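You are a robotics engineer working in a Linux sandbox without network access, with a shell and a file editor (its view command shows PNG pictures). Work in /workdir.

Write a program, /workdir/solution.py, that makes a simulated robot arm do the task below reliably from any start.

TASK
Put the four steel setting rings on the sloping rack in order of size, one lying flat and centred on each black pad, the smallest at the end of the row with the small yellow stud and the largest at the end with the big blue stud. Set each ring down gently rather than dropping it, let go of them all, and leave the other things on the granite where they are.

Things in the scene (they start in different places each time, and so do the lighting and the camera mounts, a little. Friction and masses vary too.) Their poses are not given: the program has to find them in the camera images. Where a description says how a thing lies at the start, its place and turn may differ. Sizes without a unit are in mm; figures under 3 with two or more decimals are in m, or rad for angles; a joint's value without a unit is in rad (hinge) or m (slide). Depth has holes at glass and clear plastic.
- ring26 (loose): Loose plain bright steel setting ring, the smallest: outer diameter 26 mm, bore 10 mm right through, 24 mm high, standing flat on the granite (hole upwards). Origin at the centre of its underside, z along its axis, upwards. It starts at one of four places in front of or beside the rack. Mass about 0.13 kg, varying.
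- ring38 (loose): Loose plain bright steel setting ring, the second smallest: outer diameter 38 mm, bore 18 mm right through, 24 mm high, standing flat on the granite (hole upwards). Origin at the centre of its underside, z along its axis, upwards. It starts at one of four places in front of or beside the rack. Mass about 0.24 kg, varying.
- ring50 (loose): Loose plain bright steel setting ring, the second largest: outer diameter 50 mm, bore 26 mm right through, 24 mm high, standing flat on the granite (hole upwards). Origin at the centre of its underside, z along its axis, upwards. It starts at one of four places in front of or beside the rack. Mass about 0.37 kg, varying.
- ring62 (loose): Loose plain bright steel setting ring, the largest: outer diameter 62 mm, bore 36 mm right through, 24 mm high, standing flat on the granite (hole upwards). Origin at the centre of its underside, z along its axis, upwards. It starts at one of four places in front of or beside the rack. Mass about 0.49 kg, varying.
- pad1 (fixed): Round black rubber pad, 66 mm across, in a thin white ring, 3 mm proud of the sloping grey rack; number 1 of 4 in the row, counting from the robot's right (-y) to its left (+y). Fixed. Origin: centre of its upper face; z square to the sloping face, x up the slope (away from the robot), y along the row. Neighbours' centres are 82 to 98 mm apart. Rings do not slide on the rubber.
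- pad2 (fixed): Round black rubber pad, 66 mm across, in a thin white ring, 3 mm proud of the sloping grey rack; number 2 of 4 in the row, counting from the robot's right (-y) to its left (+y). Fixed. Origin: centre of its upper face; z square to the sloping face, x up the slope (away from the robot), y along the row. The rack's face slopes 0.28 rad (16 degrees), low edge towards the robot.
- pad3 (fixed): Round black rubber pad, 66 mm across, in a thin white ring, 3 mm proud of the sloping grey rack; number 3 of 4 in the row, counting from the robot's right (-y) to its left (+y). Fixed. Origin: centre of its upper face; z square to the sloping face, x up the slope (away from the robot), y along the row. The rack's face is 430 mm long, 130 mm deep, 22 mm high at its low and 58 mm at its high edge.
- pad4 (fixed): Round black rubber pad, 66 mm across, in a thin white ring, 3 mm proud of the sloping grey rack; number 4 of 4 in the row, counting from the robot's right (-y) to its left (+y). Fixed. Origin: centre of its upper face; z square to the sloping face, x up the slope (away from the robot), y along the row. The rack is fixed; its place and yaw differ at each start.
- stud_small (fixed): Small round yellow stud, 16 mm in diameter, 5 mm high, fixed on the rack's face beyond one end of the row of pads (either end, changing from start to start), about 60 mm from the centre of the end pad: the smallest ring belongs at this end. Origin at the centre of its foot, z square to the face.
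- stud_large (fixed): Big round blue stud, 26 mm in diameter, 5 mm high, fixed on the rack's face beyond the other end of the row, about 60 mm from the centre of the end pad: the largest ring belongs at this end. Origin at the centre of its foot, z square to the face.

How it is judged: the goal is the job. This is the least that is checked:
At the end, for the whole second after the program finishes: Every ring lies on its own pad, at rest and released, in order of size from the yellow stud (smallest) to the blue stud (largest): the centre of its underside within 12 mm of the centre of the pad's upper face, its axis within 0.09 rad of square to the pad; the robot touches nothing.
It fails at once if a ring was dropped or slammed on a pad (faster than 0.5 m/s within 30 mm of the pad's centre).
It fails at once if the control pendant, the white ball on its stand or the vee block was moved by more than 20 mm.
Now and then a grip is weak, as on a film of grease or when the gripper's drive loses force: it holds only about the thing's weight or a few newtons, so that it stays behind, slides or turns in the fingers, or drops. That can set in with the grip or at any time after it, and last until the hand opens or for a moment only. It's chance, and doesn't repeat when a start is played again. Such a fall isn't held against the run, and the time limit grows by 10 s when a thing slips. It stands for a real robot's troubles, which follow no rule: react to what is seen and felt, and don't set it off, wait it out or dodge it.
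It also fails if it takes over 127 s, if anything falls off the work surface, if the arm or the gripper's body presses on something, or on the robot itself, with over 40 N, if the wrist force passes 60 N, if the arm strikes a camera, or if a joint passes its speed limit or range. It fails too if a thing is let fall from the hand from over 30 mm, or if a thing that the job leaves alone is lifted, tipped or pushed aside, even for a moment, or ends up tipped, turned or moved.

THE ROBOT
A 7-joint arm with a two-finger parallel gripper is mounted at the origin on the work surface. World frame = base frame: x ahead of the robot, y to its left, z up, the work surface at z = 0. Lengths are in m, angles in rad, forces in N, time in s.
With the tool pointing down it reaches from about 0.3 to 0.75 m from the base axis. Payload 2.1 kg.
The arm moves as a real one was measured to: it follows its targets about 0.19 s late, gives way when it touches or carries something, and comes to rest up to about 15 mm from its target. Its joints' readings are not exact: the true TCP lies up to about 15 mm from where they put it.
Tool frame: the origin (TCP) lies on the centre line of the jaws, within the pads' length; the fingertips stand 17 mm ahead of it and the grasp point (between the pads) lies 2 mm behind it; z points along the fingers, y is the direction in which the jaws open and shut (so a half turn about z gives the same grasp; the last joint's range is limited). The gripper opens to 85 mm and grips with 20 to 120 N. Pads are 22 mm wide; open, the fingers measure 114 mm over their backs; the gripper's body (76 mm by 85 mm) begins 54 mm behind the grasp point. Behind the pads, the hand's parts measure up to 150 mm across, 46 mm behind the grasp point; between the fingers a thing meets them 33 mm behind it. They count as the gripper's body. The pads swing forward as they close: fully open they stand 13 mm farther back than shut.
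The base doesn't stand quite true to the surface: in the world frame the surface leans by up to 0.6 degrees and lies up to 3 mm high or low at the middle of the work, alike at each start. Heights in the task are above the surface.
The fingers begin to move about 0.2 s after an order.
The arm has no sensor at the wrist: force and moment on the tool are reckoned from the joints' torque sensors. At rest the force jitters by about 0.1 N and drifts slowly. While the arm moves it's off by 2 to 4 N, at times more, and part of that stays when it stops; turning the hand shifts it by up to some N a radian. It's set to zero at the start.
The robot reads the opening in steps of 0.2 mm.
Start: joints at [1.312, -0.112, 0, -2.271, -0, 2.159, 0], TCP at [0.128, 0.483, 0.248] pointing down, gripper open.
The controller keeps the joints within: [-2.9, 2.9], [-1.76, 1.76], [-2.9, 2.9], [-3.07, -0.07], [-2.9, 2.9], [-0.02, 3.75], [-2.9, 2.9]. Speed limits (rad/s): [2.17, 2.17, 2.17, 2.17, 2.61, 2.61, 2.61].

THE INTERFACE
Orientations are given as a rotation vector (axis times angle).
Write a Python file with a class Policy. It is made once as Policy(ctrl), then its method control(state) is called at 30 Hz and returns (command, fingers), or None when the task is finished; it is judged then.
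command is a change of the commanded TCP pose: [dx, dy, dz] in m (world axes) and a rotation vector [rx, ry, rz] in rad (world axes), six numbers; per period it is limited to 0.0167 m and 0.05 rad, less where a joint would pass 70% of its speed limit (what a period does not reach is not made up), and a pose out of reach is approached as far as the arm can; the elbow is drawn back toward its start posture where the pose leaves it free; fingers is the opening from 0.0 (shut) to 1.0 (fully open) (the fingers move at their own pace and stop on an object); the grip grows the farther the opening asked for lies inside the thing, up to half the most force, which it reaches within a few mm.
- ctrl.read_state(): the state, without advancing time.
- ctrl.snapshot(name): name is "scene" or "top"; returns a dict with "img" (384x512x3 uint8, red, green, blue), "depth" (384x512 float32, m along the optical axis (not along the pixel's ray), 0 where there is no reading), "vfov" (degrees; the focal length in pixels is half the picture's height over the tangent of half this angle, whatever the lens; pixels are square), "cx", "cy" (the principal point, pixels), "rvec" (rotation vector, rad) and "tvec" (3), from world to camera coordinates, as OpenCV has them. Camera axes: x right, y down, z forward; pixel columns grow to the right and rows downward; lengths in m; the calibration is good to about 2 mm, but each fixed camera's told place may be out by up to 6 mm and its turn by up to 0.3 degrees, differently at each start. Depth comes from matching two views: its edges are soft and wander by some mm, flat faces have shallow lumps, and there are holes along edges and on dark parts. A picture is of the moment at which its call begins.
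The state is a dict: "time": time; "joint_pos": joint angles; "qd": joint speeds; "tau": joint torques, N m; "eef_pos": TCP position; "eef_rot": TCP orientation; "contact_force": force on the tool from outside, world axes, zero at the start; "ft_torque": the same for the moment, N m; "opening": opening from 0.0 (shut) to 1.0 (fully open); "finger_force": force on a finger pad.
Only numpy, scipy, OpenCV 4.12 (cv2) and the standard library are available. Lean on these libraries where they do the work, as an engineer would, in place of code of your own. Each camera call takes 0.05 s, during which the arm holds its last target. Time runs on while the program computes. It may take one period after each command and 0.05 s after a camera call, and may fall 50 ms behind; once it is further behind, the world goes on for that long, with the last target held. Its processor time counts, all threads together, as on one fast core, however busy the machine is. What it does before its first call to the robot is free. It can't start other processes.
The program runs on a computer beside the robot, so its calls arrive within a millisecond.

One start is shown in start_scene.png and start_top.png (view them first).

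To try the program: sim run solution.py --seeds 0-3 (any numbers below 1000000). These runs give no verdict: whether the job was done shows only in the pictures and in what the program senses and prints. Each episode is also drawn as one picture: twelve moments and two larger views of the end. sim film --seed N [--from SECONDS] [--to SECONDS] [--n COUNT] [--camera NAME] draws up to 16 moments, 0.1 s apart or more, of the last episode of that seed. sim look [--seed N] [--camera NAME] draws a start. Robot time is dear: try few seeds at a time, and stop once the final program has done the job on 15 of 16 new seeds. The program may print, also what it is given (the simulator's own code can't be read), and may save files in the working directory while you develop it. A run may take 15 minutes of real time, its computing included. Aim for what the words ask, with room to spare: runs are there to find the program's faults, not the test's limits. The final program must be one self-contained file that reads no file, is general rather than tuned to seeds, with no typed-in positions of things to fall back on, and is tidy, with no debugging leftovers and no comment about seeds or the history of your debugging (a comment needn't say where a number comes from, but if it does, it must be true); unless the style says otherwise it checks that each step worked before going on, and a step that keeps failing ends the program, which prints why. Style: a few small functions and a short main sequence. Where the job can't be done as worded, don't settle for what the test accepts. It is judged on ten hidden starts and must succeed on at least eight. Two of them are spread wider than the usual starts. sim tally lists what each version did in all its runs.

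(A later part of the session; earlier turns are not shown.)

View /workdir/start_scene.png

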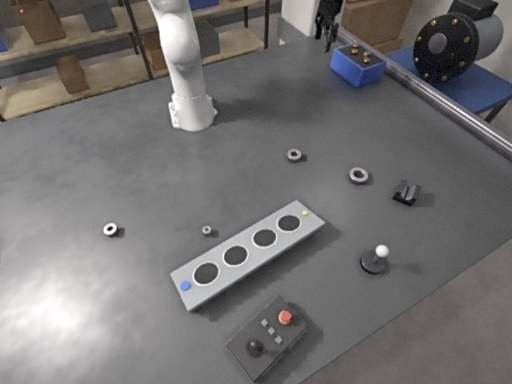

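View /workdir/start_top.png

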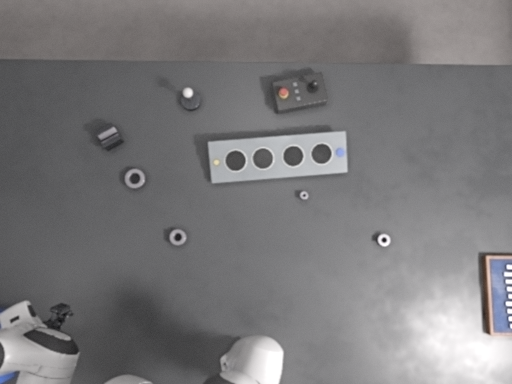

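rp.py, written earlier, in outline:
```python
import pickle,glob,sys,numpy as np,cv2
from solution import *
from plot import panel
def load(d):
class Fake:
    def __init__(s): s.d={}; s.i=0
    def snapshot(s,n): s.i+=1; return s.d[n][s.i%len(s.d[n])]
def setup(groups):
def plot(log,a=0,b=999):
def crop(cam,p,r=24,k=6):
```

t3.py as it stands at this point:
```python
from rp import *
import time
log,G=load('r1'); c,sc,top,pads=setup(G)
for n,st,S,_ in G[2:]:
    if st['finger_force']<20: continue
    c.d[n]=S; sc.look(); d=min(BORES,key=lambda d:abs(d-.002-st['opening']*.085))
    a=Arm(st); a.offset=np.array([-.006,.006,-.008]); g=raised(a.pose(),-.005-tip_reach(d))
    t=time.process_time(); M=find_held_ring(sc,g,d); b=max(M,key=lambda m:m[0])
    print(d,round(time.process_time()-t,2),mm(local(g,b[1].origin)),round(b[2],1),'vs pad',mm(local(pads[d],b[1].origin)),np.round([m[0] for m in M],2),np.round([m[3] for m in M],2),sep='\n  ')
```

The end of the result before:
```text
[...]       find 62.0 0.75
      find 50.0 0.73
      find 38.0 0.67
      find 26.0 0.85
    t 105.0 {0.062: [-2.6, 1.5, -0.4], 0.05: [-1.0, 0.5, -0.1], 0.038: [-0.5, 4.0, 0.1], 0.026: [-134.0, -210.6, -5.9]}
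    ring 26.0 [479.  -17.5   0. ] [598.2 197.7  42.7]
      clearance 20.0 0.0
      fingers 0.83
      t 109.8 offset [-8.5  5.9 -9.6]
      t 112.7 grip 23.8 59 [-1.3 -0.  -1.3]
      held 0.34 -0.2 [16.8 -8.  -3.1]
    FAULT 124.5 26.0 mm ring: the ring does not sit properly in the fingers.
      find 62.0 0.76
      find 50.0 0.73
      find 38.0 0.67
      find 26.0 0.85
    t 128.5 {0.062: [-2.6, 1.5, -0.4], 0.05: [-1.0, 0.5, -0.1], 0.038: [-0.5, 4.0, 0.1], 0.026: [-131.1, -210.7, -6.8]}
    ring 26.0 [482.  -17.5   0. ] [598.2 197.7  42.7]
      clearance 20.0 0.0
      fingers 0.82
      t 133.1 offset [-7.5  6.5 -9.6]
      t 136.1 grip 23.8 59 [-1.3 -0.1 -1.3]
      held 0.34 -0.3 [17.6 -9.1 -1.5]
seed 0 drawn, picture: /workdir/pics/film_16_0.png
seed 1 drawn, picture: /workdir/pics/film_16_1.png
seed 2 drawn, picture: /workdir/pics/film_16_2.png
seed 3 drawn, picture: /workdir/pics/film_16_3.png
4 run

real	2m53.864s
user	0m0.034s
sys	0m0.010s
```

```bash
cd /workdir; cat > t3.py <<'E'
from rp import *
T=[]
for r in ('r224500','r254286','r210077','r218342'):
  log,G=load(r); c,sc,top,pads=setup(G); k=0
  for n,st,S,_ in G[2:]:
    if st['finger_force']<20 or n!='scene': continue
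    k+=1
    if k>(2 if r=='r210077' else 5): break
    off=[l[2] for l in log if l[0]['time']<=st['time']][-1]
    c.d[n]=S; sc.look(); T.append(crop(sc,st['eef_pos']+off,18,6))
sheet(T,8)
log,G=load('r218342'); plot(log,5,60)
for r,a,b in(('r218342',8.1,9.2),('r254286',20.6,21.7)):
  log,G=load(r)
  for l in log:
    if a<l[0]['time']<b: print(round(l[0]['time'],2),mm(l[0]['eef_pos']+l[2]),l[0]['contact_force'].round(1),mm(l[0]['opening']*.085),round(l[0]['finger_force'],1))
E
python3 t3.py
```

View /workdir/pics/d.png

View /workdir/pics/p.png

```text
8.13 [571.4 386.   17. ] [-0.9 -3.1 -1. ] 69.7 0.0
8.17 [571.4 386.   17. ] [-0.8 -3.1 -1.2] 65.0 0.0
8.2 [571.3 385.9  17. ] [-2.6 -4.2  1.9] 60.3 3.8
8.23 [572.  386.4  18.4] [ 0.8 -2.2 -3.1] 58.5 71.7
8.27 [572.3 386.6  18.7] [ 0.6 -1.9 -4.9] 58.5 71.7
8.3 [572.  386.5  17.9] [-0.4 -2.7 -5.6] 58.5 71.6
8.33 [572.  386.5  17.8] [ 0.5 -2.4 -3.3] 58.5 71.7
8.37 [572.1 386.5  17.8] [-1.  -3.4 -1.1] 58.5 72.2
8.4 [572.2 386.5  17.8] [-1.2 -3.2 -1.2] 58.5 71.4
8.43 [572.2 386.5  17.8] [-1.2 -3.5 -0.4] 58.5 71.4
8.47 [572.2 386.4  17.6] [-1.3 -3.8 -0.4] 59.4 30.9
8.5 [572.2 386.4  17.6] [-1.  -3.3 -2.6] 59.4 28.9
8.53 [572.2 386.4  17.5] [-1.2 -3.4 -1.4] 59.6 25.2
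8.57 [572.2 386.4  17.5] [-1.1 -3.3 -1.5] 59.6 24.6
8.6 [572.2 386.4  17.5] [-1.1 -3.3 -1.3] 59.6 24.6
8.63 [572.2 386.3  17.5] [-1.1 -3.2 -1.3] 59.6 24.5
8.67 [572.2 386.3  17.5] [-1.2 -3.3 -1. ] 59.6 24.4
8.7 [572.2 386.4  17.5] [-1.3 -3.4 -1.8] 59.6 24.4
8.73 [572.2 386.4  17.6] [-0.9 -3.1 -3.2] 59.6 24.3
8.77 [572.3 386.4  17.7] [-0.9 -3.2 -3.8] 59.6 24.1
8.8 [572.4 386.4  18.1] [-1.9 -3.7 -4.1] 59.6 23.9
8.83 [572.6 386.6  18.7] [-1.6 -3.4 -4.3] 59.6 23.4
8.87 [573.  386.9  19.7] [-1.9 -3.5 -4.8] 59.6 22.5
8.9 [573.5 387.3  21.3] [-2.  -3.2 -4.5] 59.6 21.2
8.93 [574.  387.8  23.5] [-1.6 -2.9 -4.3] 59.6 19.5
8.97 [574.5 388.2  26.2] [-1.2 -2.8 -4.3] 59.6 17.2
9.0 [574.8 388.5  29.4] [-1.1 -3.2 -4. ] 59.6 13.8
9.03 [575.  388.8  33.1] [-1.4 -2.8 -3.9] 58.9 15.0
9.07 [575.4 389.1  37.4] [-1.1 -2.3 -2.8] 54.9 0.0
9.1 [576.  389.6  42.2] [-1.  -2.6 -2.2] 50.6 0.0
9.13 [576.5 390.   47.3] [-1.2 -3.2 -1.4] 50.2 0.0
9.17 [576.9 390.3  52.5] [-1.5 -2.9 -1.5] 49.9 0.0
20.62 [599.4 398.9  21.7] [-5.7  1.2  0.2] 39.8 0.4
20.66 [599.8 399.2  22.2] [-5.7  0.4 -1.9] 36.0 62.5
20.69 [600.4 399.5  22.8] [-5.2  0.5 -1.1] 36.0 60.0
20.73 [600.4 399.4  22.7] [-6.2  0.1 -1.6] 36.0 60.1
20.76 [600.4 399.3  22.3] [-7.9 -0.3  4.6] 36.0 60.8
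20.79 [600.5 399.3  22.4] [-6.3  0.5  1.2] 36.0 60.3
20.82 [600.5 399.3  22.3] [-6.3  0.2  0.9] 36.0 60.3
20.86 [600.6 399.2  22.4] [-6.8  0.6  0. ] 34.9 53.3
20.89 [600.6 399.2  22.4] [-6.4  0.4  0.4] 34.9 53.3
20.93 [600.6 399.2  22.3] [-6.7  0.2  0.8] 35.8 19.7
20.96 [600.5 399.1  22.2] [-6.4  0.5  0.4] 36.0 8.7
20.99 [600.5 399.1  22.2] [-6.1  0.5  0.1] 36.0 7.1
21.02 [600.5 399.1  22.2] [-6.2  0.4  0.4] 36.0 6.4
21.06 [600.5 399.2  22.2] [-6.3  0.2  0.3] 36.0 6.3
21.09 [600.6 399.2  22.2] [-6.4  0.2 -0. ] 36.0 6.2
21.12 [600.6 399.2  22.3] [-6.7 -0.2 -0.2] 36.0 6.2
21.16 [600.7 399.3  22.3] [-6.4 -0.1 -0.8] 36.0 6.1
21.19 [600.8 399.4  22.5] [-6.1 -0.3 -0.9] 36.0 6.0
21.23 [601.1 399.6  22.9] [-6.3 -0.4 -1.1] 36.0 6.0
21.26 [601.6 400.   23.6] [-6.4  0.3 -1.4] 36.0 5.8
21.29 [602.2 400.5  24.6] [-6.4  0.8 -1.4] 36.0 5.6
21.32 [602.9 401.   26.1] [-6.3  0.6 -1.1] 36.0 5.3
21.36 [603.7 401.5  28. ] [-6.7  0.5 -1.3] 36.0 4.8
21.39 [604.5 401.9  30.4] [-6.6  0.9 -0.9] 36.0 4.3
21.43 [605.1 402.2  33.4] [-6.4  0.8 -0.8] 36.0 3.5
21.46 [605.6 402.4  36.8] [-6.7  1.4 -0.7] 36.0 4.6
21.49 [606.1 402.6  40.7] [-6.9  1.7 -0.2] 34.6 0.0
21.52 [606.6 402.9  44.9] [-5.6  1.7 -0.3] 29.5 0.0
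21.56 [607.1 403.2  49.4] [-4.9  1.7  0.1] 26.3 0.0
21.59 [607.5 403.5  54.2] [-4.7  1.4 -0.1] 26.1 0.0
21.62 [607.8 403.7  58.9] [-6.2  1.  -0.1] 26.1 0.0
21.66 [608.  403.8  63.5] [-6.1  1.3  0.6] 26.1 0.0
21.69 [608.1 404.   67.9] [-6.5  1.3  0.7] 26.1 0.0
```

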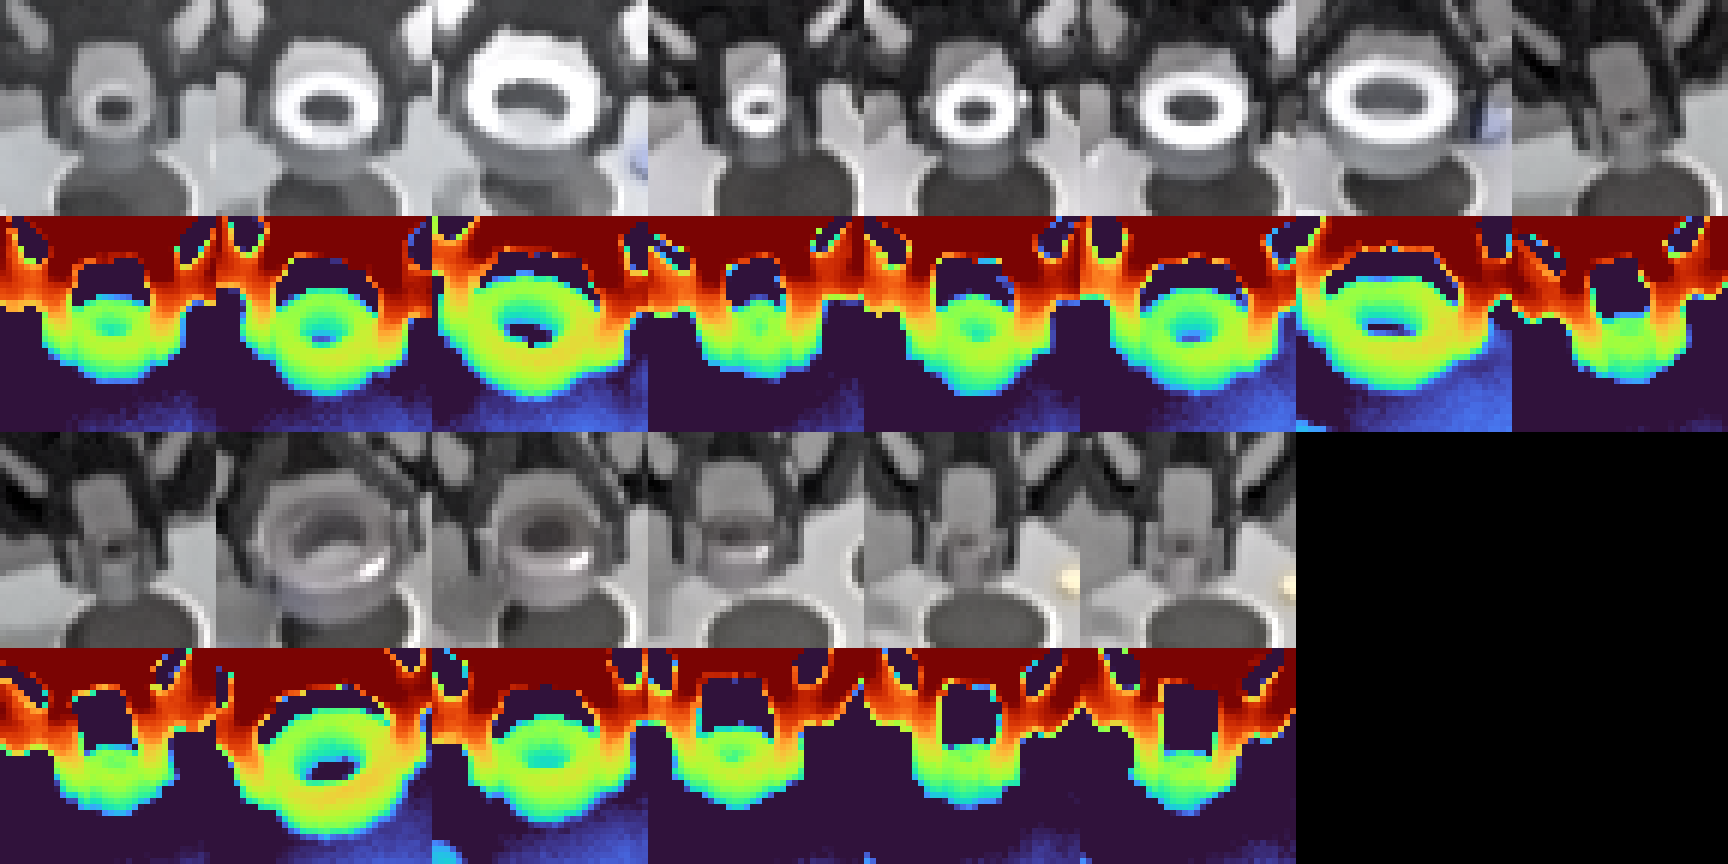

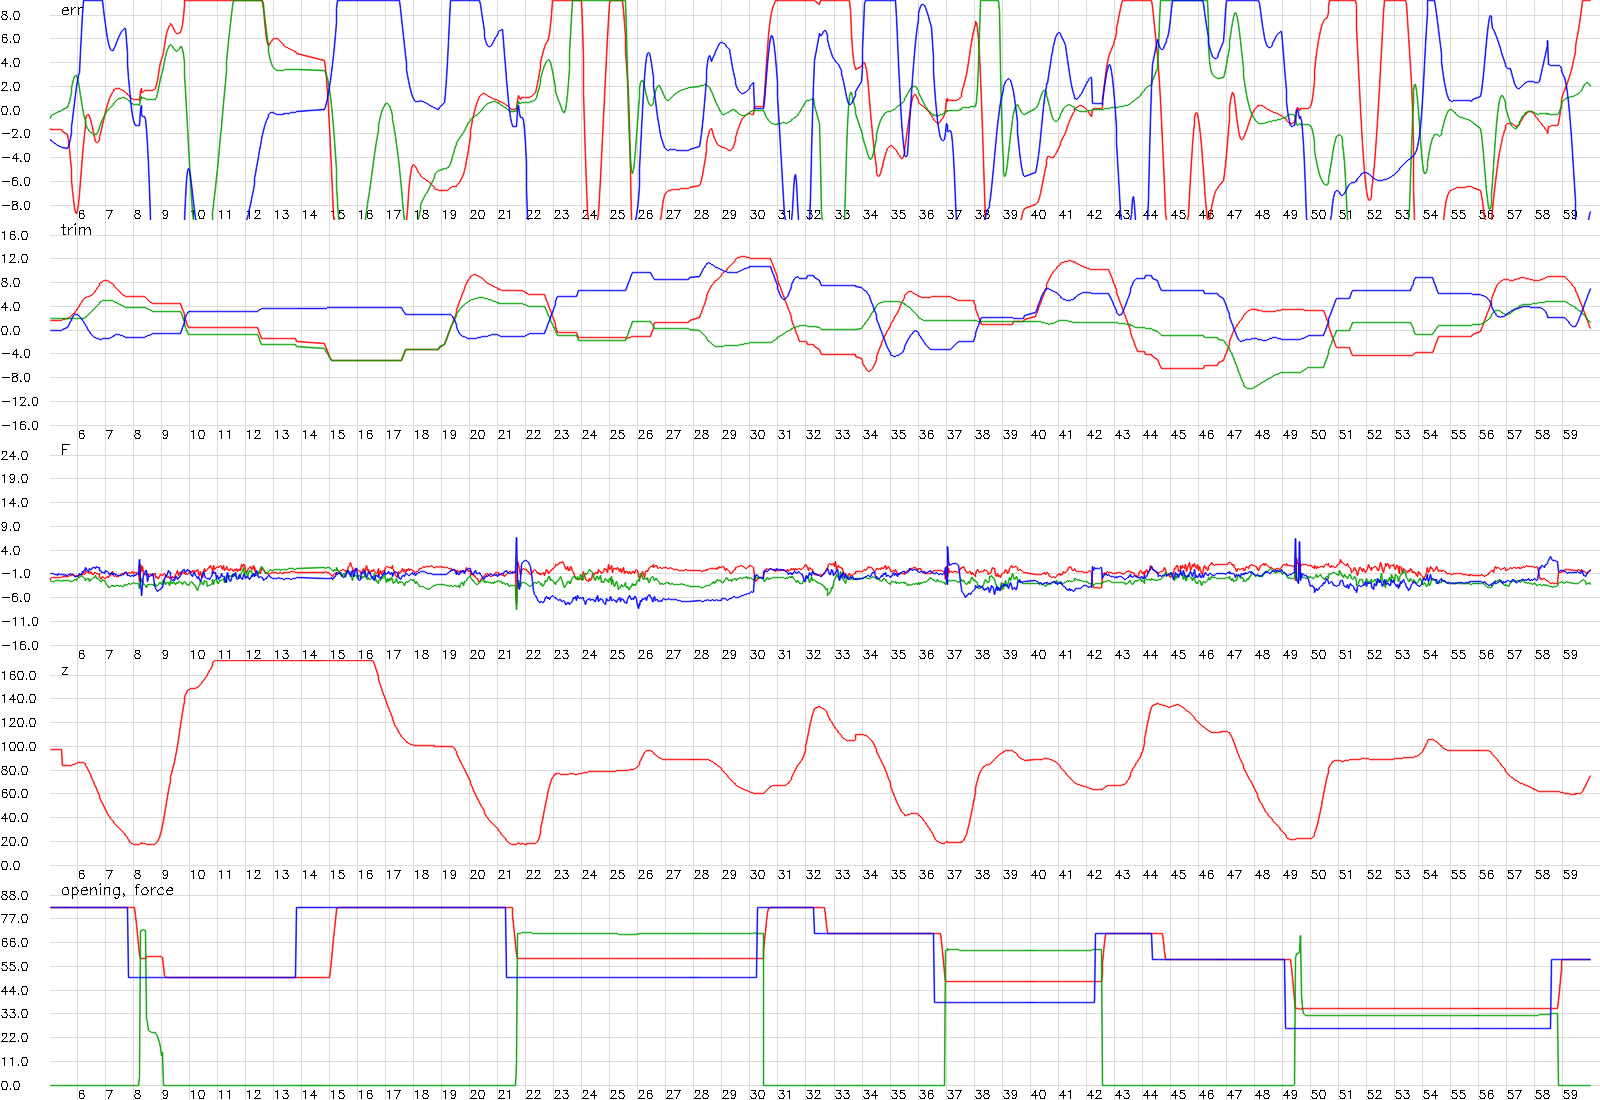

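```bash
cd /workdir; cat > t6.py <<'E'
from rp import *
import time,copy
def in_ring(points, diameter):
    radius = np.hypot(points[..., 0], points[..., 1])
    return (radius < diameter / 2) & (radius > BORES[diameter] / 2) & (np.abs(points[..., 2]) < RING_HEIGHT / 2)
def held(camera, guess, diameter, blur=.003, far=.02, cell=.0015):
    centre=raised(guess,RING_HEIGHT/2).origin
    turns=np.linspace(-.8,.8,9)
    far=far+diameter/3
    sight=centre-camera.pose.origin
    view=frame_at(centre,sight/np.linalg.norm(sight),guess.axes[:,1])
    half=(diameter/2+.018,diameter/2+.014)
    steps=np.arange(-diameter/2-.01,far,cell)
    block=(grid(view,half,cell)[:,:,None]+steps[:,None]*view.axes[:,2]-centre)@guess.axes
    x,y,z=block.transpose(3,0,1,2)
    tip=z+RING_HEIGHT/2-TIP_CLEARANCE; behind=np.abs(y)-diameter/2
    fingers=(np.abs(x)<.011)&(behind>0)&(behind<.0075+.14*tip)&(tip>0)
    T=[ndimage.gaussian_filter(np.where(fingers|in_ring(block@Rotation.from_rotvec([0,t,0]).as_matrix(),diameter),steps,far).min(axis=2),blur/cell).astype(np.float32) for t in turns]
    rows,cols=(n//2 for n in T[0].shape)
    for it in range(3):
        view=Frame(centre,view.axes)
        pts=grid(view,np.add(half,.021),cell)
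        D=camera.relief(view,pts).clip(-.04,far).astype(np.float32)
        S=[cv2.matchTemplate(D,t,cv2.TM_CCOEFF_NORMED) for t in T]
        sc=np.array([s.max() for s in S]); k=np.argmax(sc-.02*np.abs(turns))
        i,j=np.unravel_index(S[k].argmax(),S[k].shape)
        patch=D[i:i+2*rows+1,j:j+2*cols+1]
        centre=pts[i+rows,j+cols]+view.axes[:,2]*np.median((patch-T[k])[T[k]<np.percentile(T[k],25)])
    return raised(Frame(centre,guess.axes),-RING_HEIGHT/2),turns[k],sc,np.vstack([patch,T[k]])
if __name__=='__main__':
  data=[]
  for r in ('r224500','r254286','r210077','r218342'):
    log,G=load(r); c,sc,top,pads=setup(G); k=0
    for n,st,S,_ in G[2:]:
      if st['finger_force']<20 or n!='scene': continue
      off=[l[2] for l in log if l[0]['time']<=st['time']][-1]
      c.d[n]=S; sc.look(); d=min(BORES,key=lambda d:abs(d-.002-st['opening']*.085))
      a=Arm(st); a.offset=off; data.append((copy.copy(sc),raised(a.pose(),-TIP_CLEARANCE-tip_reach(d)),d))
  I=[]
  for sc,g,d in data:
    try: find_held_ring(sc,g,d)
    except StepFailed: pass
    t=time.process_time(); r,turn,s,im=held(sc,g,d); print('     ',mm(d),mm(local(g,r.origin)),round(turn,1),s.round(2),round(time.process_time()-t,2))
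    I.append(cv2.resize(cv2.applyColorMap(np.clip((im+.03)/.075*255,0,255).astype(np.uint8),cv2.COLORMAP_TURBO),(180,380)))
  sheet(I,9)
E
OMP_NUM_THREADS=1 python3 t6.py
```

View /workdir/pics/d.png

```text
  held 0.58 0.0 [ 2.2  0.  -0.8]
      38.0 [ 1.3 -0.   1.4] -0.4 [0.85 0.86 0.86 0.85 0.85 0.84 0.84 0.84 0.84] 0.03
  held 0.68 0.0 [ 2.3  0.9 -1.7]
      50.0 [ 3.6  0.1 -0.7] 0.0 [0.78 0.8  0.81 0.82 0.82 0.8  0.78 0.77 0.77] 0.04
  held 0.68 0.0 [ 3. -6.  0.]
      62.0 [ 2.9 -4.5 -5.5] -0.2 [0.63 0.66 0.7  0.71 0.7  0.67 0.62 0.59 0.59] 0.06
  held 0.59 0.0 [ 0.6  1.  -1.7]
      26.0 [4.3 1.4 5.2] 0.6 [0.81 0.81 0.8  0.8  0.8  0.81 0.82 0.83 0.83] 0.03
  held 0.65 0.0 [ 1.9  0.  -1.2]
      38.0 [ 3.6 -0.   1.7] 0.0 [0.82 0.84 0.85 0.85 0.86 0.85 0.85 0.84 0.84] 0.03
  held 0.72 0.0 [-0.9  0.  -3.7]
      50.0 [ 0.2  0.  -4.1] -0.2 [0.78 0.79 0.81 0.82 0.81 0.79 0.77 0.76 0.76] 0.04
  held 0.74 0.0 [ 2.1 -8.   0.1]
      62.0 [ 1.3 -7.5 -2.9] -0.2 [0.64 0.68 0.72 0.73 0.71 0.67 0.62 0.59 0.57] 0.06
  held 0.34 0.0 [ 1.9  3.  -3.3]
      26.0 [5.1 1.5 3.2] 0.6 [0.84 0.84 0.83 0.83 0.83 0.83 0.84 0.85 0.85] 0.02
  held 0.31 -0.5 [ 7.5 -9.   2. ]
      26.0 [ 3.6  0.  -0.5] 0.4 [0.85 0.85 0.84 0.84 0.84 0.85 0.85 0.86 0.85] 0.03
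  held 0.32 -0.5 [ 8. -9.  2.]
      26.0 [2.9 0.  0.9] 0.4 [0.86 0.85 0.85 0.84 0.85 0.85 0.86 0.86 0.86] 0.02
  held 0.3 0.1 [ 2.   1.  -2.3]
      26.0 [3.1 0.  1.1] 0.4 [0.85 0.85 0.85 0.84 0.85 0.85 0.86 0.86 0.86] 0.02
  held 0.31 0.0 [ 3.8  1.  -2.3]
      26.0 [2.9 0.  0.9] 0.4 [0.86 0.86 0.85 0.85 0.85 0.86 0.86 0.86 0.86] 0.03
  held 0.5 0.0 [ 6.  2. -1.]
      62.0 [ 5.7  1.5 -4.9] -0.2 [0.67 0.71 0.73 0.73 0.71 0.67 0.64 0.62 0.62] 0.07
  held 0.43 0.0 [ 2.   3.  -1.9]
      50.0 [-0.   3.  -2.1] -0.2 [0.79 0.81 0.82 0.83 0.82 0.8  0.77 0.76 0.76] 0.04
  held 0.36 0.0 [  1.5 -11.9   2.9]
      38.0 [-1.3 -9.   4.8] -0.2 [0.88 0.89 0.89 0.89 0.88 0.88 0.87 0.86 0.85] 0.03
  held 0.3 0.0 [ 3.1  2.  -1.6]
      26.0 [ 3.1 -4.5 -1.3] 0.0 [0.9  0.9  0.9  0.89 0.89 0.9  0.9  0.9  0.89] 0.02
  held 0.33 -0.3 [ 18.7 -10.   -0.7]
      26.0 [ 4.2 -3.  -0.5] 0.4 [0.89 0.9  0.89 0.89 0.89 0.89 0.89 0.9  0.89] 0.02
  held 0.34 -0.2 [16.8 -8.  -3.1]
      26.0 [ 3.5 -1.5 -1. ] 0.0 [0.93 0.93 0.92 0.92 0.92 0.92 0.92 0.92 0.92] 0.02
  held 0.34 -0.3 [17.6 -9.1 -1.6]
      26.0 [ 3.1 -3.  -1.3] 0.0 [0.9  0.9  0.9  0.89 0.89 0.89 0.9  0.9  0.89] 0.02
```

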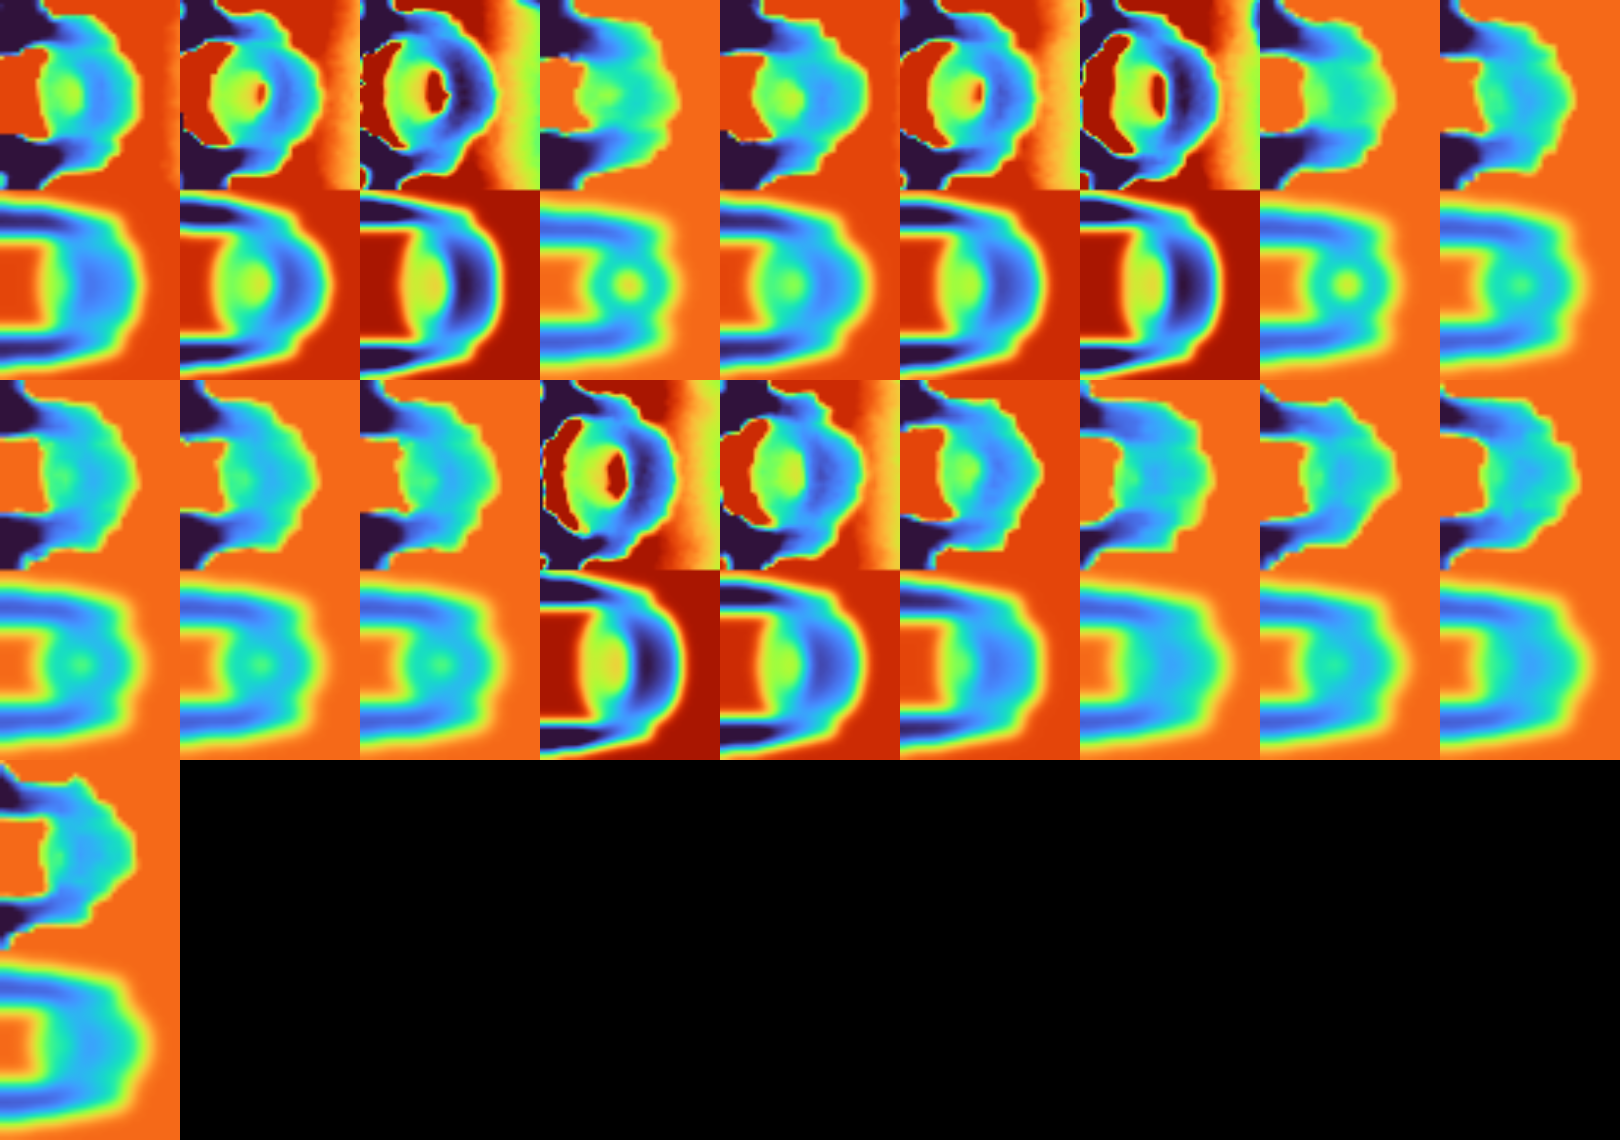

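```bash
cd /workdir; cat > t6.py <<'E'
from rp import *
import time,copy
def in_ring(points, diameter):
    radius = np.hypot(points[..., 0], points[..., 1])
    return (radius < diameter / 2) & (radius > BORES[diameter] / 2) & (np.abs(points[..., 2]) < RING_HEIGHT / 2)
def held(camera, guess, diameter, pad, blur=.002, far=.006, cell=.0015,near=.012,pen=.02,my=.012,mx=.008,turns=np.linspace(-.8,.8,9)):
    centre=raised(guess,RING_HEIGHT/2).origin
    far=far+diameter/2; near=-near-diameter/2
    sight=centre-camera.pose.origin
    view=frame_at(centre,sight/np.linalg.norm(sight),guess.axes[:,1])
    half=(diameter/2+my,diameter/2+mx)
    steps=np.arange(-.06,far,cell)
    block=(grid(view,half,cell)[:,:,None]+steps[:,None]*view.axes[:,2]-centre)@guess.axes
    x,y,z=block.transpose(3,0,1,2)
    tip=z+RING_HEIGHT/2-TIP_CLEARANCE; behind=np.abs(y)-diameter/2
    fingers=(np.abs(x)<.011)&(behind>0)&(behind<.0075+.14*tip)&(tip>0)
    T=[ndimage.gaussian_filter(np.where(fingers|in_ring(block@Rotation.from_rotvec([0,t,0]).as_matrix(),diameter),steps,far).min(axis=2).clip(near),blur/cell).astype(np.float32) for t in turns]
    rows,cols=(n//2 for n in T[0].shape)
    for it in range(3):
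        view=Frame(centre,view.axes)
        pts=grid(view,np.add(half,.021),cell)
        D=np.where(camera.relief(pad,pts+0)*0+local(pad,camera.sample(camera.points,pts))[...,2]>.008,camera.relief(view,pts),far).clip(near,far).astype(np.float32)
        S=[cv2.matchTemplate(D,t,cv2.TM_CCOEFF_NORMED) for t in T]
        sc=np.array([s.max() for s in S]); k=np.argmax(sc-pen*np.abs(turns))
        i,j=np.unravel_index(S[k].argmax(),S[k].shape)
        patch=D[i:i+2*rows+1,j:j+2*cols+1]
        centre=pts[i+rows,j+cols]+view.axes[:,2]*np.median((patch-T[k])[(T[k]<.003)&(T[k]>near+.002)])
    return raised(Frame(centre,guess.axes),-RING_HEIGHT/2),turns[k],sc,np.vstack([patch,T[k]])
def getdata(runs):
  data=[]
  for r in runs:
    log,G=load(r); c,sc,top,pads=setup(G); k=0
    for n,st,S,_ in G[2:]:
      if st['finger_force']<20 or n!='scene': continue
      off=[l[2] for l in log if l[0]['time']<=st['time']][-1]
      c.d[n]=S; sc.look(); d=min(BORES,key=lambda d:abs(d-.002-st['opening']*.085))
      a=Arm(st); a.offset=off; data.append((copy.copy(sc),raised(a.pose(),-TIP_CLEARANCE-tip_reach(d)),d,pads[d]))
  return data
if __name__=='__main__':
  data=getdata(('r224500','r254286','r210077','r218342'))
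  I=[]
  for sc,g,d,p in data:
    try: find_held_ring(sc,g,d)
    except StepFailed: pass
    t=time.process_time(); r,turn,s,im=held(sc,g,d,p,pen=.06); print('     ',mm(d),mm(local(g,r.origin)),round(turn,1),s.round(2),round(time.process_time()-t,2))
    I.append(cv2.resize(cv2.applyColorMap(np.clip((im+.03)/.075*255,0,255).astype(np.uint8),cv2.COLORMAP_TURBO),(180,380)))
  sheet(I,10)
E
OMP_NUM_THREADS=1 python3 t6.py
```

View /workdir/pics/d.png

```text
  held 0.58 0.0 [ 2.2  0.  -0.8]
      38.0 [-0.5  0.  -0.5] 0.0 [0.92 0.94 0.95 0.95 0.95 0.94 0.91 0.89 0.88] 0.03
  held 0.68 0.0 [ 2.3  0.9 -1.7]
      50.0 [ 0.5 -0.  -1.6] 0.0 [0.82 0.86 0.91 0.94 0.94 0.92 0.88 0.85 0.83] 0.04
  held 0.68 0.0 [ 3. -6.  0.]
      62.0 [ 1.1 -6.  -1.1] 0.0 [0.72 0.76 0.81 0.85 0.86 0.81 0.75 0.71 0.69] 0.05
  held 0.59 0.0 [ 0.6  1.  -1.7]
      26.0 [-0.5  1.5 -0.6] 0.0 [0.95 0.95 0.95 0.95 0.96 0.96 0.95 0.94 0.94] 0.02
  held 0.65 0.0 [ 1.9  0.  -1.2]
      38.0 [ 1.5  1.5 -0.6] 0.0 [0.87 0.9  0.94 0.95 0.96 0.95 0.92 0.89 0.87] 0.03
  held 0.72 0.0 [-0.9  0.  -3.7]
      50.0 [-1.5  0.  -3.6] 0.0 [0.84 0.87 0.91 0.94 0.93 0.91 0.86 0.84 0.82] 0.04
  held 0.74 0.0 [ 2.1 -8.   0.1]
      62.0 [ 0.1 -7.5 -3.8] -0.2 [0.74 0.79 0.86 0.89 0.88 0.83 0.76 0.7  0.67] 0.05
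  held 0.34 0.0 [ 1.9  3.  -3.3]
      26.0 [-0.6  1.5 -0.6] 0.0 [0.95 0.94 0.94 0.93 0.93 0.93 0.93 0.92 0.91] 0.02
  held 0.31 -0.5 [ 7.5 -9.   2. ]
      26.0 [-0.3  1.5 -0.3] 0.0 [0.95 0.95 0.94 0.94 0.94 0.94 0.94 0.92 0.91] 0.02
  held 0.32 -0.5 [ 8. -9.  2.]
      26.0 [-0.5 -0.  -0.5] 0.0 [0.95 0.95 0.95 0.94 0.94 0.94 0.94 0.93 0.91] 0.02
  held 0.3 0.1 [ 2.   1.  -2.3]
      26.0 [-0.3 -0.  -0.3] 0.0 [0.95 0.95 0.94 0.94 0.94 0.94 0.94 0.92 0.91] 0.02
  held 0.31 0.0 [ 3.8  1.  -2.3]
      26.0 [-0.4 -0.  -0.4] 0.0 [0.95 0.95 0.94 0.94 0.94 0.94 0.94 0.92 0.91] 0.02
  held 0.5 0.0 [ 6.  2. -1.]
      62.0 [ 4.4  1.5 -2. ] 0.0 [0.74 0.8  0.83 0.86 0.86 0.82 0.77 0.72 0.71] 0.05
  held 0.43 0.0 [ 2.   3.  -1.9]
      50.0 [-1.3  3.  -1.2] 0.0 [0.84 0.88 0.91 0.94 0.93 0.89 0.85 0.82 0.81] 0.04
  held 0.36 0.0 [  1.5 -11.9   2.9]
      38.0 [-3.7 -9.   4.8] 0.0 [0.91 0.93 0.95 0.95 0.95 0.94 0.91 0.87 0.86] 0.03
  held 0.3 0.0 [ 3.1  2.  -1.6]
      26.0 [ 0.2 -4.5  0.1] 0.0 [0.93 0.94 0.94 0.93 0.92 0.92 0.92 0.91 0.89] 0.02
  held 0.33 -0.3 [ 18.7 -10.   -0.7]
      26.0 [ 0.9 -3.  -1.2] 0.0 [0.92 0.92 0.93 0.92 0.92 0.92 0.91 0.9  0.89] 0.02
  held 0.34 -0.2 [16.8 -8.  -3.1]
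      26.0 [ 0.9 -1.5 -1.2] 0.0 [0.94 0.94 0.94 0.94 0.93 0.93 0.92 0.92 0.9 ] 0.02
  held 0.34 -0.3 [17.6 -9.1 -1.6]
      26.0 [ 0. -3.  0.] 0.0 [0.9  0.9  0.91 0.9  0.9  0.9  0.89 0.89 0.87] 0.02
```

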